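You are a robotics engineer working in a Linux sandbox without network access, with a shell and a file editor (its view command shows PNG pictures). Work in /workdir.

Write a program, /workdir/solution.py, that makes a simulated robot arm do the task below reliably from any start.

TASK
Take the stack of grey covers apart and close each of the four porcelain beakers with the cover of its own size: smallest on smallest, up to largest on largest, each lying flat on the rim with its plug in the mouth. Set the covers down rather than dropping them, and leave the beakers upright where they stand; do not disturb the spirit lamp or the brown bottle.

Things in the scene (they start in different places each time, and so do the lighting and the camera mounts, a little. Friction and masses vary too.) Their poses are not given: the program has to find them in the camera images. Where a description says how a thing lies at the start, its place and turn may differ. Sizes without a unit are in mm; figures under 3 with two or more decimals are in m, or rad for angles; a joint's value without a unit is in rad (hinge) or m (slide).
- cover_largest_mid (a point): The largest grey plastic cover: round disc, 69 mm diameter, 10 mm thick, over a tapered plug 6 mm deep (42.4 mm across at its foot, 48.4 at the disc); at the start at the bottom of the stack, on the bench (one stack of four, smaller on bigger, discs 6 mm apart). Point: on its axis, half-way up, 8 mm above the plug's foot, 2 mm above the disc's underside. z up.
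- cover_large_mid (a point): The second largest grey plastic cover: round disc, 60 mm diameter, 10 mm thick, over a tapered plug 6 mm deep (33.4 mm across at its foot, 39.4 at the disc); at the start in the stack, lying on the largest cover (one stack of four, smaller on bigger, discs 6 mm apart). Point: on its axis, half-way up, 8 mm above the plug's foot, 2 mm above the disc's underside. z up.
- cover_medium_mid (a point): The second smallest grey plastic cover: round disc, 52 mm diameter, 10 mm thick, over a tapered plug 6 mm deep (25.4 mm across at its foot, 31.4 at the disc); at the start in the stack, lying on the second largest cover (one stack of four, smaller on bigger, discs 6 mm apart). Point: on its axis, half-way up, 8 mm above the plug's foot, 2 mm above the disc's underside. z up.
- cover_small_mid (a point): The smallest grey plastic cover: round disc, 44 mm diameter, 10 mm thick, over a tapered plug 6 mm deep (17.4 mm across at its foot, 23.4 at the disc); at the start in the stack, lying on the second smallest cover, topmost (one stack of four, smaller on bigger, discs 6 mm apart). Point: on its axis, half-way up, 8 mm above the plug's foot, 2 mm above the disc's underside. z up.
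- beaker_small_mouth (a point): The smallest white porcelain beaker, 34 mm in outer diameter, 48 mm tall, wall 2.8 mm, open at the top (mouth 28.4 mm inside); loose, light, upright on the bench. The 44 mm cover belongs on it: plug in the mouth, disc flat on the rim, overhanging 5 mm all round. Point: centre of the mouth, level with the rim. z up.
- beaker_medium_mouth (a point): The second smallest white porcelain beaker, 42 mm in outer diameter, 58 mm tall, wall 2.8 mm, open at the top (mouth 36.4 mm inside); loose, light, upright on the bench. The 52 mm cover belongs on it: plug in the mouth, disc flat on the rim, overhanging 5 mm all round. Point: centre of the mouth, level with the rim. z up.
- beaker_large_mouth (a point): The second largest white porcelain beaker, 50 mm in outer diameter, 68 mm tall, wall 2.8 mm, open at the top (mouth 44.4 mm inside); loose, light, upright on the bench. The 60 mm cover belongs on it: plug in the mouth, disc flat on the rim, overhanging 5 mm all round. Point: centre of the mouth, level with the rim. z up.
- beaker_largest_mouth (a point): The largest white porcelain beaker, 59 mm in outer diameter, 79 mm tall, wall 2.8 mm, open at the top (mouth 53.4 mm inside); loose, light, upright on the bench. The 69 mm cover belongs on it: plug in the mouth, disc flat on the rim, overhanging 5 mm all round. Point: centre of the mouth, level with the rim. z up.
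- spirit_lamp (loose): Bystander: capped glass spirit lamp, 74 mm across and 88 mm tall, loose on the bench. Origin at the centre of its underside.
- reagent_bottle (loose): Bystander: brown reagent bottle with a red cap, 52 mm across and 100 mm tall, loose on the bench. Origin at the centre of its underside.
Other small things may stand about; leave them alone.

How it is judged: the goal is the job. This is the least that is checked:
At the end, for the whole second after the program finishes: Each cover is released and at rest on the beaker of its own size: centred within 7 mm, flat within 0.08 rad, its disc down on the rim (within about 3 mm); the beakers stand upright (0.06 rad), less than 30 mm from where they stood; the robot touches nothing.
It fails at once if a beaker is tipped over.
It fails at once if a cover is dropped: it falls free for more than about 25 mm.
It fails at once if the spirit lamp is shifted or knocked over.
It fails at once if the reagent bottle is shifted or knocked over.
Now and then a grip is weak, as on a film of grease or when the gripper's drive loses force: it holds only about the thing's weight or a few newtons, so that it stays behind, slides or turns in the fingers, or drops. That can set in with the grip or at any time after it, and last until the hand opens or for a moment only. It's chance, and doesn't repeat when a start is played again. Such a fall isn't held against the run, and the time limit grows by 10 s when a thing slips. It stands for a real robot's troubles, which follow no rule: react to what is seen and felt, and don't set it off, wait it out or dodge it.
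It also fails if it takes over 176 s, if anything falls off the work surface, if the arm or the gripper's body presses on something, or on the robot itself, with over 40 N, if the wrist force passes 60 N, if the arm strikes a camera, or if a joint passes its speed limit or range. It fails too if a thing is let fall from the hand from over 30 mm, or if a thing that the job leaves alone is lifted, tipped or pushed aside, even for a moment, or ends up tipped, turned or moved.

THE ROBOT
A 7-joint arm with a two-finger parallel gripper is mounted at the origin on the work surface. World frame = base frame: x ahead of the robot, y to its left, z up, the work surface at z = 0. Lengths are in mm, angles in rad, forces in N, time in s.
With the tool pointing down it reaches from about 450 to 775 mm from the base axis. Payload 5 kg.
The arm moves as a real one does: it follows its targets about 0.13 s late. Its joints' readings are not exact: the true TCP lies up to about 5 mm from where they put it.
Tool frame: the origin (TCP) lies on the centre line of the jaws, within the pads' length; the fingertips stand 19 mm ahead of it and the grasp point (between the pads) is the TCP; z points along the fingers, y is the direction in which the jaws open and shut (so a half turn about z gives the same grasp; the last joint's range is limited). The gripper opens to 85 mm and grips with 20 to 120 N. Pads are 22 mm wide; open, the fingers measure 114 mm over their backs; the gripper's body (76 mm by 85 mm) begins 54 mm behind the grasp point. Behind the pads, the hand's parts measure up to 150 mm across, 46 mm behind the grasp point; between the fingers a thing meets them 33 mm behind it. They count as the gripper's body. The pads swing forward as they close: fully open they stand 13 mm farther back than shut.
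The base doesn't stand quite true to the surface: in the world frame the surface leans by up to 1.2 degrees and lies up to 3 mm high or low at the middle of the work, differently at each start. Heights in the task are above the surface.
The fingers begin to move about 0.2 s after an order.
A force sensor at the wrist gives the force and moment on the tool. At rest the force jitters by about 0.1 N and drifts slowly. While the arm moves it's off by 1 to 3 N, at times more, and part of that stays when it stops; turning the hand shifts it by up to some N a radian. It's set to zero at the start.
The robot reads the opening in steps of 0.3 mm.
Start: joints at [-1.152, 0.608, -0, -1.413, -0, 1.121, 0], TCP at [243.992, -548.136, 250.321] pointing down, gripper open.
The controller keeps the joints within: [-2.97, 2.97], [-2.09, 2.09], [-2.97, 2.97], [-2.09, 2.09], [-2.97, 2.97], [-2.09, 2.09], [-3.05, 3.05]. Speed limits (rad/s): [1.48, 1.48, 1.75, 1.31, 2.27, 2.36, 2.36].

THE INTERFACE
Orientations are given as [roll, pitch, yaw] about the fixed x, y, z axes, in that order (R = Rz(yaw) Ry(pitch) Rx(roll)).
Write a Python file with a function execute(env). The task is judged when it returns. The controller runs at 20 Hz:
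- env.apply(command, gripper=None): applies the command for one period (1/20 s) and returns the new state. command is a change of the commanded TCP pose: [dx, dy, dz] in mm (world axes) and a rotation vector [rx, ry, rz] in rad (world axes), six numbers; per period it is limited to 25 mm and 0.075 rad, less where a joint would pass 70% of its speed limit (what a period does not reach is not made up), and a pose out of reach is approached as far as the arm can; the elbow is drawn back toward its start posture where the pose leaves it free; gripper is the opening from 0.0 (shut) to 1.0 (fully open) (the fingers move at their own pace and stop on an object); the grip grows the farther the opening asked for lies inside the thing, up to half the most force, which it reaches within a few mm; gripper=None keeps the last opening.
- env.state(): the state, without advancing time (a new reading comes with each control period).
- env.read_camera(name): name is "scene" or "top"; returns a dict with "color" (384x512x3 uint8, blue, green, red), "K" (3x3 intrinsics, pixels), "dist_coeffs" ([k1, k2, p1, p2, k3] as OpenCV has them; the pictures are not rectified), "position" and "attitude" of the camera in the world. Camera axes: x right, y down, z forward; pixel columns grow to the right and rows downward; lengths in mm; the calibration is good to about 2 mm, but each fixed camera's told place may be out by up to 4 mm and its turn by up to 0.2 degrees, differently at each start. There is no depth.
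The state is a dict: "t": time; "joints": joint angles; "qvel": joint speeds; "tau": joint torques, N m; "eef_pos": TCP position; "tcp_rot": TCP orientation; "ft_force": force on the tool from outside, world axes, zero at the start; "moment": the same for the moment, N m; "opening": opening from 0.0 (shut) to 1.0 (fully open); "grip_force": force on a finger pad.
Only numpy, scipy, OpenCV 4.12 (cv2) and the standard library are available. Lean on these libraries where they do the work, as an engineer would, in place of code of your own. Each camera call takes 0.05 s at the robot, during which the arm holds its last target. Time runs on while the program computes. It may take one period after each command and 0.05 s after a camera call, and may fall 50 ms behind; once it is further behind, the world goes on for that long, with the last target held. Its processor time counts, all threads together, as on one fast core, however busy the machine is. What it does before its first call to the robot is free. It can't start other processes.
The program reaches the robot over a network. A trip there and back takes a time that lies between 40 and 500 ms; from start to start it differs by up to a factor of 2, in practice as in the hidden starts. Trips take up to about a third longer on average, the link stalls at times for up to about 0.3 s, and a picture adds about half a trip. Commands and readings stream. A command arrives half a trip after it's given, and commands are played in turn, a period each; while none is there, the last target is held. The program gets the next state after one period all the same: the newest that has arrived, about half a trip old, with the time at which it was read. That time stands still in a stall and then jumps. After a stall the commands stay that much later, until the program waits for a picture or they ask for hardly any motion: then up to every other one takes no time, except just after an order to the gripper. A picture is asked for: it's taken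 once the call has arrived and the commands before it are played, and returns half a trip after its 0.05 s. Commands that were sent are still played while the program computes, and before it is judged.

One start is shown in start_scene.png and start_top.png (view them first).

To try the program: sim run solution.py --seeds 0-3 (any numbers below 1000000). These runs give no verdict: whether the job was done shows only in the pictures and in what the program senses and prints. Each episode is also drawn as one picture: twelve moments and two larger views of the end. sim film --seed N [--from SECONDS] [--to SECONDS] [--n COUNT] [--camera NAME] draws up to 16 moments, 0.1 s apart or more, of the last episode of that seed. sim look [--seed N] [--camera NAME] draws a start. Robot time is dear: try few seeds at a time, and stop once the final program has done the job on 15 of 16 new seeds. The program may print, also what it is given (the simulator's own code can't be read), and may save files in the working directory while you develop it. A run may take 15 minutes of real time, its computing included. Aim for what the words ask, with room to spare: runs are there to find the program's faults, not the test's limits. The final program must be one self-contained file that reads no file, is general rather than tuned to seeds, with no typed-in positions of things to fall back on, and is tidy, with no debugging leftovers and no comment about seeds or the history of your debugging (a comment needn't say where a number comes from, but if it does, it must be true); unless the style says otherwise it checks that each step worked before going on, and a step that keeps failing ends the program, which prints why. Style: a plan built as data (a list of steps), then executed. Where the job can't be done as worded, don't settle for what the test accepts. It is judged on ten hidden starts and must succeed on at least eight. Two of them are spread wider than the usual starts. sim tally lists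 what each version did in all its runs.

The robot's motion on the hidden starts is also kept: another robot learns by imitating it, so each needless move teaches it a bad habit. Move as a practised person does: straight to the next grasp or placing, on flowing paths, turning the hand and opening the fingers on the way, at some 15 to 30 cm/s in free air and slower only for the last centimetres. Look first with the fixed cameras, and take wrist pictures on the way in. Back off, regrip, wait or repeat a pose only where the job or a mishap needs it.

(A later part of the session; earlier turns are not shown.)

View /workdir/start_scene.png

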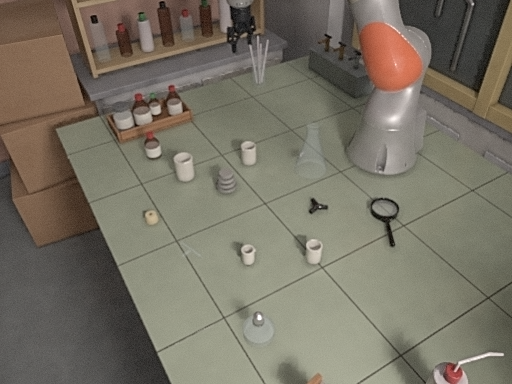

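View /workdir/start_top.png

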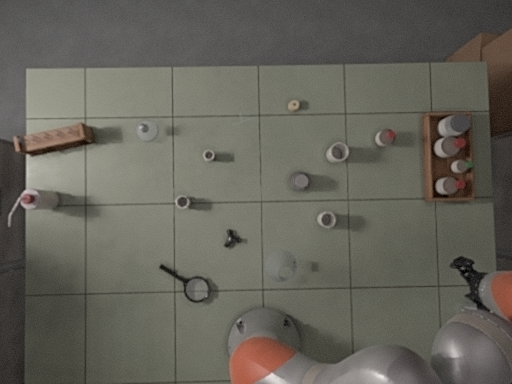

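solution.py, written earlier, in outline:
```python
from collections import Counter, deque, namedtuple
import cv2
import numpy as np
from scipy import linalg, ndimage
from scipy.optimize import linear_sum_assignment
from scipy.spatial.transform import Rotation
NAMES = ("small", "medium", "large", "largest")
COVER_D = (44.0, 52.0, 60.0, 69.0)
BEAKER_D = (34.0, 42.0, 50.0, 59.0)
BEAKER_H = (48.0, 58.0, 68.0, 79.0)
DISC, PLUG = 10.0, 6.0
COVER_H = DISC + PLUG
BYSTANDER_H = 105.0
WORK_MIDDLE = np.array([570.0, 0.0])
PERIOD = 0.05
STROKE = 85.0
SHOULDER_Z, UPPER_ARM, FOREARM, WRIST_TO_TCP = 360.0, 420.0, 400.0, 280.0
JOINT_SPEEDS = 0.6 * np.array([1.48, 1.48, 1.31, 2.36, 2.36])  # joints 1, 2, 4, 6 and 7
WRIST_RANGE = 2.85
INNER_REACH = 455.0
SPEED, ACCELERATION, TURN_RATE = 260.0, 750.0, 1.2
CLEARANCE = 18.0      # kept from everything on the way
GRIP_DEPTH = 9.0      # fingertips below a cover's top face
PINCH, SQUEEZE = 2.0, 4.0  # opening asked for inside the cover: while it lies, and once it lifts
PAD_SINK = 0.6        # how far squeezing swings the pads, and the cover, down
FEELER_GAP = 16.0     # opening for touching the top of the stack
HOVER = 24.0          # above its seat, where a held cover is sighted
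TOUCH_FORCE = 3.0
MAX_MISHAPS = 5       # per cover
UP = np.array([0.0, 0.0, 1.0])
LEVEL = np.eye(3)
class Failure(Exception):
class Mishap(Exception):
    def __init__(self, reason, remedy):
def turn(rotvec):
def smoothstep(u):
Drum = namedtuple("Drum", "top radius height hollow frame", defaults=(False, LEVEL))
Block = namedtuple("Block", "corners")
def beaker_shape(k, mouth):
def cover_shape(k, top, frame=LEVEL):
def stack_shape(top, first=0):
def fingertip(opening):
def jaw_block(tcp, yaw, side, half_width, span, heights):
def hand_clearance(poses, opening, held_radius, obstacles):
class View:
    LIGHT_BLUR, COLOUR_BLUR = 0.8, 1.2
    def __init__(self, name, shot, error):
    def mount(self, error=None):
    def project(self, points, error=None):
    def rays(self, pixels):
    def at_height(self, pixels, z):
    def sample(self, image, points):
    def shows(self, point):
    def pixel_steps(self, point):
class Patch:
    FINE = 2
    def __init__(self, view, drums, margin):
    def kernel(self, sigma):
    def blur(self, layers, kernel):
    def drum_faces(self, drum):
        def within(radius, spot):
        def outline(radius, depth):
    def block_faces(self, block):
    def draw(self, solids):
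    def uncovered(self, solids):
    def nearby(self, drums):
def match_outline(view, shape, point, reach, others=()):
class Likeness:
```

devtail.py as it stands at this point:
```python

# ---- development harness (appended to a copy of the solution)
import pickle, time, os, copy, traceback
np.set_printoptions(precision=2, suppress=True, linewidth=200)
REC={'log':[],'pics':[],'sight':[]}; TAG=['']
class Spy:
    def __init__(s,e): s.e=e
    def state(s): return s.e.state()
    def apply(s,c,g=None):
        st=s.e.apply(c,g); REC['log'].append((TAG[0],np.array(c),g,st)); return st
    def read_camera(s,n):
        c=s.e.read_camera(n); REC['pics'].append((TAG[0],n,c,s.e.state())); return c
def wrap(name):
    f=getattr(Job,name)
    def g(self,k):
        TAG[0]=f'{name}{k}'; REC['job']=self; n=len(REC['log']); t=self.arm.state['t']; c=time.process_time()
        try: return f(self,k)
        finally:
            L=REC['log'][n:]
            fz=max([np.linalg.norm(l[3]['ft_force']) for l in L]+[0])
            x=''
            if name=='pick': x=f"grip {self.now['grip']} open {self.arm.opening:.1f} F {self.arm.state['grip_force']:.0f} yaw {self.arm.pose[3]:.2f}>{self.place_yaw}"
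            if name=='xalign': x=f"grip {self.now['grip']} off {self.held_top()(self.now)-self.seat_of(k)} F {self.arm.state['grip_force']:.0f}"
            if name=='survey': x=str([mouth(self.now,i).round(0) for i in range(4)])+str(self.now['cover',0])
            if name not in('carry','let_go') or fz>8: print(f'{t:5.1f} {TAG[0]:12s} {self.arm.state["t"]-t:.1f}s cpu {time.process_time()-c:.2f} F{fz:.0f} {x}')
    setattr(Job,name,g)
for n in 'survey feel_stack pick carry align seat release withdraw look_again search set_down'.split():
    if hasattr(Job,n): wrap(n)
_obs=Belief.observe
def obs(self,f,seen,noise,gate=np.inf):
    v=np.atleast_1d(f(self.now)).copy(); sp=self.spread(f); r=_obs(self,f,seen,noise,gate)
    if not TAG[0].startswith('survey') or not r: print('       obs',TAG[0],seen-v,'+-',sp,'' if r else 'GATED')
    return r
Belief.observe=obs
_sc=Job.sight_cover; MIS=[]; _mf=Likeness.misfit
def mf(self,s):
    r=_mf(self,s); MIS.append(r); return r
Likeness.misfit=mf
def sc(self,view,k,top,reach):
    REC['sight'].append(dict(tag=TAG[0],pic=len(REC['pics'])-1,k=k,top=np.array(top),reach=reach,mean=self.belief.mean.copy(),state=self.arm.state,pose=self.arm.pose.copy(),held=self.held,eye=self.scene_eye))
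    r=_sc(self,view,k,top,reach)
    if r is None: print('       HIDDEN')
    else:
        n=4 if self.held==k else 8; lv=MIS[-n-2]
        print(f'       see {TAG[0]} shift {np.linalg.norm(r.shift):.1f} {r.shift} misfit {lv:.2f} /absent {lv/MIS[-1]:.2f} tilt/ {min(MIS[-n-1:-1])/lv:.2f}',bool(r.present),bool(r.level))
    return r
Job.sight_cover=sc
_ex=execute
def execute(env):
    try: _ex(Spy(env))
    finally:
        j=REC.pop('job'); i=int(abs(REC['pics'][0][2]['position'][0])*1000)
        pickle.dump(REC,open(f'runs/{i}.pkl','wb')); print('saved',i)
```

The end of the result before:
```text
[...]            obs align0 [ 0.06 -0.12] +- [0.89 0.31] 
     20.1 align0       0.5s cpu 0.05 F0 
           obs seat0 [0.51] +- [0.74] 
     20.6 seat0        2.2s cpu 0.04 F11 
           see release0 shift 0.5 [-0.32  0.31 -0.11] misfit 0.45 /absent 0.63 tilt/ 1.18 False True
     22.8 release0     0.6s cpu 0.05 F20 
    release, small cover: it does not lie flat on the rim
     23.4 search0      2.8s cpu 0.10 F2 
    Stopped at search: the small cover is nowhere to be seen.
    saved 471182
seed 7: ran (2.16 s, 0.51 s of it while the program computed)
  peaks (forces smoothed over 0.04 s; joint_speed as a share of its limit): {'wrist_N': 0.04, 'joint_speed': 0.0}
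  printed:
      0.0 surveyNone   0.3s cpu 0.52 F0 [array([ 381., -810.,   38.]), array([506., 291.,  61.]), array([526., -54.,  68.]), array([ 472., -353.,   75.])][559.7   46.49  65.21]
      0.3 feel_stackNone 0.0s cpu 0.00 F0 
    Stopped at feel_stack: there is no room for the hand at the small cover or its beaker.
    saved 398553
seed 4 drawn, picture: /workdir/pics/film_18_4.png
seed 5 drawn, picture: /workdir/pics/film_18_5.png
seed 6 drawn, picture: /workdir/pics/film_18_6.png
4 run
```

```bash
cd /workdir; cat > v5.py <<'E'
import pickle,sys
from solution import *
rows=[]
for i in sys.argv[1:]:
    R=pickle.load(open(f'runs/{i}.pkl','rb'));o=[]
    for s in R['sight'][:8]:
        c=R['pics'][s['pic']][2];v=View('scene',c,s['mean'][7:14]);u,w=v.project(s['top'])[0].round().astype(int)
        P=lambda a:np.pad(a,[(30,50),(30,30)]+[(0,0)]*(a.ndim-2))[w+8:w+68,u+6:u+54]
        a=cv2.resize(P(c['color']),None,fx=5,fy=5,interpolation=cv2.INTER_CUBIC)
        b=cv2.resize(P((64+128*v.foreign).clip(0,255).astype('uint8')),None,fx=5,fy=5)
        cv2.putText(a,s['tag'],(0,20),0,.7,(0,0,255),2);o.append(np.vstack([a,cv2.cvtColor(b,8)]))
    o+=[0*o[0]]*(8-len(o));rows.append(np.hstack(o))
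cv2.imwrite('a.png',np.vstack(rows))
E
python3 v5.py 431385 423537 471182; python3 - <<'E'
import pickle,numpy as np
np.set_printoptions(precision=2,suppress=True,linewidth=200)
for f,T in(('431385','seat1'),('423537','seat2')):
  R=pickle.load(open(f'runs/{f}.pkl','rb'))
  for tag,c,g,s in [l for l in R['log'] if l[0]==T][::2]:
    print(tag,round(s['t'],2),c[:3],round(g*85),s['eef_pos'][2].round(2),s['ft_force'].round(1),round(s['opening']*85,1),round(s['grip_force']))
E
```

View /workdir/a.png

```text
seat1 16.63 [ 0.    0.   -0.46] 48 101.28 [ 0.6  1.  -0.3] 51.4 5
seat1 16.73 [ 0.03  0.   -2.97] 48 101.24 [ 0.3  1.  -0.2] 51.4 5
seat1 16.84 [ 0.04  0.   -3.77] 48 100.63 [-0.   0.9  0.4] 51.4 5
seat1 16.94 [ 0.    0.   -2.01] 48 97.1 [0.1 1.  0.3] 51.4 5
seat1 17.04 [ 0.    0.   -0.62] 48 91.13 [ 0.7  1.3 -0. ] 51.4 5
seat1 17.12 [0. 0. 0.] 48 86.5 [-0.3  0.5 -1. ] 51.4 5
seat1 17.23 [0. 0. 0.] 48 83.02 [ 0.7  0.4 -0.3] 51.4 4
seat1 17.32 [ 0.   0.  -0.3] 48 82.04 [0.4 0.8 0.6] 51.4 5
seat1 17.43 [ 0.   0.  -0.3] 48 81.76 [0.1 0.8 0.5] 51.4 5
seat1 17.54 [ 0.    0.   -0.16] 48 81.42 [0.2 1.  0.7] 51.4 6
seat1 17.63 [ 0.    0.   -0.21] 48 80.93 [0.3 0.7 0.7] 51.4 6
seat1 17.74 [ 0.    0.   -0.22] 48 80.38 [0.6 0.8 0.4] 51.4 6
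seat1 17.84 [ 0.    0.   -0.14] 48 79.98 [0.1 0.9 0.8] 51.4 6
seat1 17.93 [ 0.   0.  -0.1] 48 79.61 [0.2 1.1 0.8] 51.4 7
seat1 18.02 [ 0.    0.   -0.17] 48 79.24 [0.2 0.6 0.7] 51.4 5
seat1 18.13 [ 0.    0.   -0.14] 48 78.88 [0.4 0.7 0.7] 51.4 5
seat1 18.23 [ 0.    0.   -0.17] 48 78.55 [0.4 0.6 0.6] 51.4 5
seat1 18.34 [ 0.    0.   -0.15] 48 78.22 [0.5 0.3 0.5] 51.4 5
seat1 18.43 [ 0.    0.   -0.13] 48 77.92 [0.3 0.4 0.6] 51.4 5
seat1 18.54 [ 0.   0.  -0.2] 48 77.56 [0.3 0.6 0.6] 51.4 5
seat1 18.62 [ 0.    0.   -0.11] 48 77.29 [0.2 0.4 0.4] 51.4 5
seat1 18.74 [ 0.    0.   -0.19] 48 76.9 [0.1 0.6 0.3] 51.4 5
seat1 18.84 [ 0.    0.   -0.17] 48 76.58 [-0.1  0.7  0.6] 51.4 5
seat1 18.93 [ 0.    0.   -0.09] 48 76.29 [-0.1  0.5  0.8] 51.4 5
seat1 19.04 [ 0.   0.  -0.2] 48 75.91 [-0.   0.4  0.8] 51.4 5
seat1 19.14 [ 0.    0.   -0.13] 48 75.62 [0.1 0.5 0.6] 51.4 5
seat1 19.24 [ 0.    0.   -0.11] 48 75.26 [-0.   0.7  0.4] 51.4 5
seat1 19.33 [ 0.    0.   -0.19] 48 74.95 [0.1 0.4 0.5] 51.4 5
seat1 19.43 [ 0.    0.   -0.17] 48 74.66 [0.2 0.6 0.6] 51.4 5
seat1 19.54 [ 0.    0.   -0.19] 48 74.3 [0.1 0.9 0.6] 51.4 5
seat1 19.64 [ 0.    0.   -0.15] 48 73.94 [0.2 1.  0.4] 51.4 5
seat1 19.74 [ 0.   0.  -0.1] 48 73.64 [-0.   0.9  0.5] 51.4 5
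seat1 19.84 [ 0.    0.   -0.16] 48 73.3 [-0.   0.9  0.7] 51.4 5
seat1 19.94 [0. 0. 0.] 48 72.98 [-0.   1.2  0.8] 51.4 5
seat1 20.04 [0. 0. 0.] 48 72.66 [0.3 0.9 0.3] 51.4 5
seat1 20.13 [0. 0. 0.] 48 72.44 [0.1 1.  0.5] 51.4 5
seat2 25.68 [-0.02  0.03 -0.46] 56 115.01 [ 0.8 -0.3 -0.1] 59.1 13
seat2 25.77 [-0.53  0.61 -2.86] 56 114.95 [ 0.7 -0.3  0.1] 59.1 13
seat2 25.87 [-0.69  0.79 -3.76] 56 114.06 [ 0.9 -0.4  0.7] 59.1 13
seat2 25.96 [-0.06  0.06 -2.15] 56 110.45 [ 1.1 -0.7  0.1] 59.1 13
seat2 26.07 [ 0.    0.   -0.72] 56 103.63 [-0.1 -0.4 -0.1] 59.1 13
seat2 26.17 [0. 0. 0.] 56 98.57 [ 0.  -0.2 -0.3] 59.1 13
seat2 26.27 [0. 0. 0.] 56 95.93 [ 0.6  0.1 -0.8] 59.1 13
seat2 26.36 [ 0.   0.  -0.3] 56 95.33 [ 0.9  0.  -0.5] 59.1 13
seat2 26.47 [ 0.   0.  -0.3] 56 95.04 [ 0.9 -0.1 -0.5] 59.1 13
seat2 26.56 [ 0.    0.   -0.29] 56 94.59 [ 0.9 -0.1 -0.2] 59.1 13
seat2 26.68 [ 0.    0.   -0.26] 56 93.92 [ 0.7 -0.2 -0.2] 59.1 13
seat2 26.77 [ 0.    0.   -0.21] 56 93.41 [ 0.5 -0.  -0.2] 59.1 13
seat2 26.87 [ 0.    0.   -0.13] 56 92.98 [ 0.7  0.1 -0.2] 59.1 13
seat2 26.98 [ 0.    0.   -0.16] 56 92.48 [ 0.6 -0.1 -0.1] 59.1 13
seat2 27.07 [ 0.   0.  -0.2] 56 92.1 [ 1.1 -0.2 -0.3] 59.1 13
seat2 27.17 [ 0.    0.   -0.17] 56 91.76 [ 0.9 -0.2 -0.3] 59.1 13
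seat2 27.27 [ 0.   0.  -0.2] 56 91.38 [ 0.5 -0.1 -0.3] 59.1 13
seat2 27.37 [ 0.    0.   -0.17] 56 91.0 [ 0.6 -0.3 -0.4] 59.1 13
seat2 27.47 [ 0.   0.  -0.2] 56 90.63 [ 0.7 -0.4  0.8] 59.1 13
seat2 27.57 [ 0.   0.  -0.2] 56 90.28 [ 0.9 -0.3  1.2] 59.1 13
seat2 27.66 [ 0.    0.   -0.19] 56 89.94 [ 0.6 -0.5  1.5] 59.1 13
seat2 27.77 [ 0.   0.  -0.2] 56 89.54 [ 0.7 -0.6  1.2] 59.1 13
seat2 27.87 [ 0.   0.  -0.2] 56 89.2 [ 0.7 -0.6  0.9] 59.1 13
seat2 27.97 [ 0.    0.   -0.16] 56 88.85 [ 1.  -0.5  1.4] 59.1 13
seat2 28.07 [ 0.    0.   -0.18] 56 88.48 [ 0.5 -0.7  1.3] 59.1 13
seat2 28.17 [ 0.    0.   -0.17] 56 88.14 [ 0.7 -0.7  1. ] 59.1 13
seat2 28.27 [ 0.   0.  -0.2] 56 87.75 [ 1.2 -0.3  0.9] 59.1 13
seat2 28.37 [ 0.    0.   -0.14] 56 87.43 [ 0.9 -0.5  1.1] 59.1 13
seat2 28.47 [ 0.    0.   -0.18] 56 87.08 [ 0.7 -0.6  1.1] 59.1 13
seat2 28.57 [0. 0. 0.] 56 86.72 [ 0.8 -0.3  1.5] 59.1 13
seat2 28.67 [0. 0. 0.] 56 86.42 [ 0.5 -0.3  1.4] 59.1 13
```

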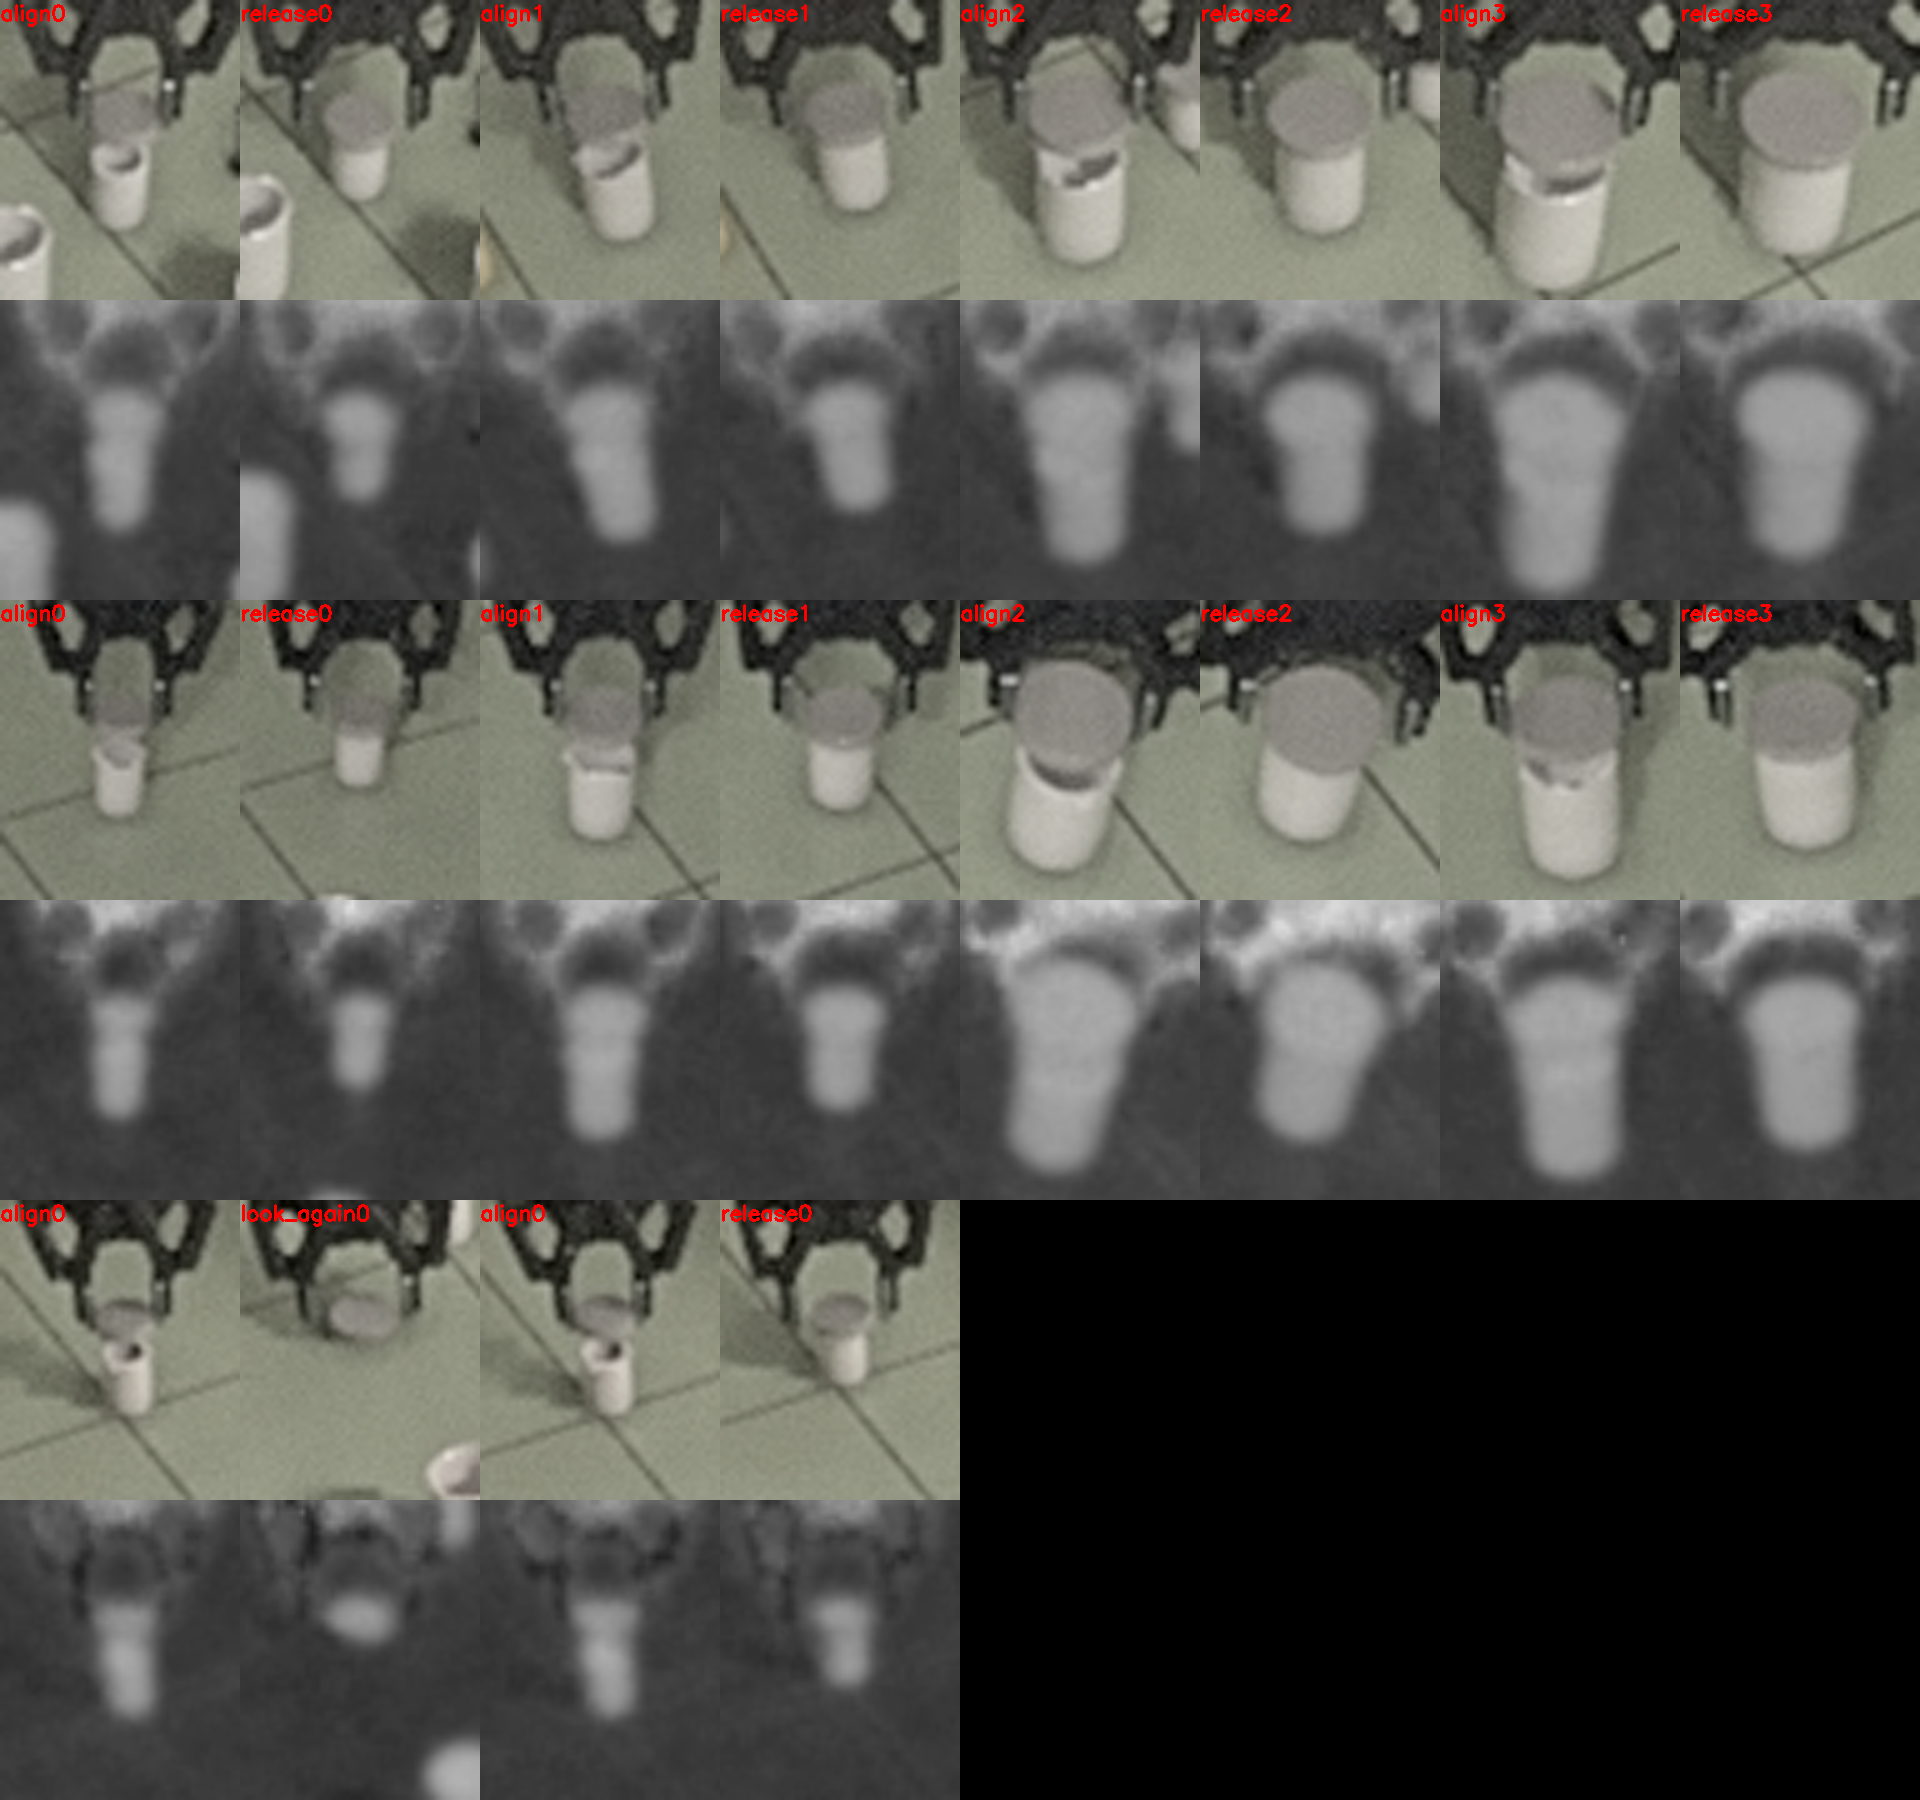

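```bash
cd /workdir; python3 - <<'E'
import pickle,numpy as np,cv2
from solution import *
np.set_printoptions(precision=2,suppress=True,linewidth=200)
R=pickle.load(open('runs/431385.pkl','rb'))
for tag,c,g,s in [l for l in R['log'] if l[0]=='carry1'][::2]: print(tag,round(s['t'],2),s['eef_pos'].round(1),s['ft_force'].round(1),round(s['opening']*85,1),round(s['grip_force'],1))
o=[]
s=R['sight'][3]
for p in R['pics'][4:]:
    c=p[2];v=View('scene',c,s['mean'][7:14]);u,w=v.project(s['top'])[0].round().astype(int)
    o.append(cv2.resize(c['color'][w-22:w+26,u-16:u+16],None,fx=10,fy=10,interpolation=cv2.INTER_CUBIC))
cv2.imwrite('a.png',np.hstack(o))
E
```

View /workdir/a.png

```text
carry1 14.44 [ 451.2 -166.6   61.1] [-0.9  1.2  8.8] 50.5 25.1
carry1 14.54 [ 451.2 -166.6   61.1] [-1.2  1.3  8.5] 50.5 25.1
carry1 14.63 [ 451.2 -166.6   61.3] [ 0.4  0.9 -0.1] 50.5 24.9
carry1 14.74 [ 451.1 -166.5   63.9] [-0.2  0.2 -1.8] 49.7 51.1
carry1 14.85 [ 452.4 -166.3   71.4] [-0.7  0.  -1.1] 49.1 60.2
carry1 14.95 [ 458.9 -165.    80.5] [-1.7  0.2 -0.9] 49.1 60.2
carry1 15.05 [ 473.2 -162.1   89.5] [-1.3  0.  -0.2] 51.1 8.0
carry1 15.15 [ 494.2 -157.7   97. ] [-0.4  0.8 -1.4] 51.4 5.5
carry1 15.25 [ 518.3 -152.6  102.7] [ 0.7 -0.1  0.4] 51.4 5.4
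carry1 15.35 [ 543.1 -147.3  107.1] [ 0.6 -0.5 -0.7] 51.4 5.4
carry1 15.45 [ 567.7 -142.   110.7] [0.2 1.1 0.4] 51.4 5.4
carry1 15.54 [ 589.4 -137.3  113.8] [ 0.2 -0.3 -0.6] 51.4 5.4
carry1 15.65 [ 613.9 -132.   117.2] [ 0.5  1.1 -0.4] 51.4 5.4
carry1 15.75 [ 635.4 -127.4  119.8] [-0.4  0.4 -0.5] 51.4 5.4
carry1 15.85 [ 655.7 -123.   121.2] [0.3 0.2 0.4] 51.4 5.4
carry1 15.94 [ 673.3 -119.3  121. ] [ 0.8  0.7 -0.3] 51.4 5.4
carry1 15.98 [ 680.7 -117.7  120.1] [ 0.7  0.1 -0.5] 51.4 5.4
carry1 16.15 [ 700.1 -113.3  112.3] [ 1.1  0.8 -0.6] 51.4 5.4
carry1 16.25 [ 703.5 -112.5  108.3] [-0.2  0.3 -0.5] 51.4 5.3
```

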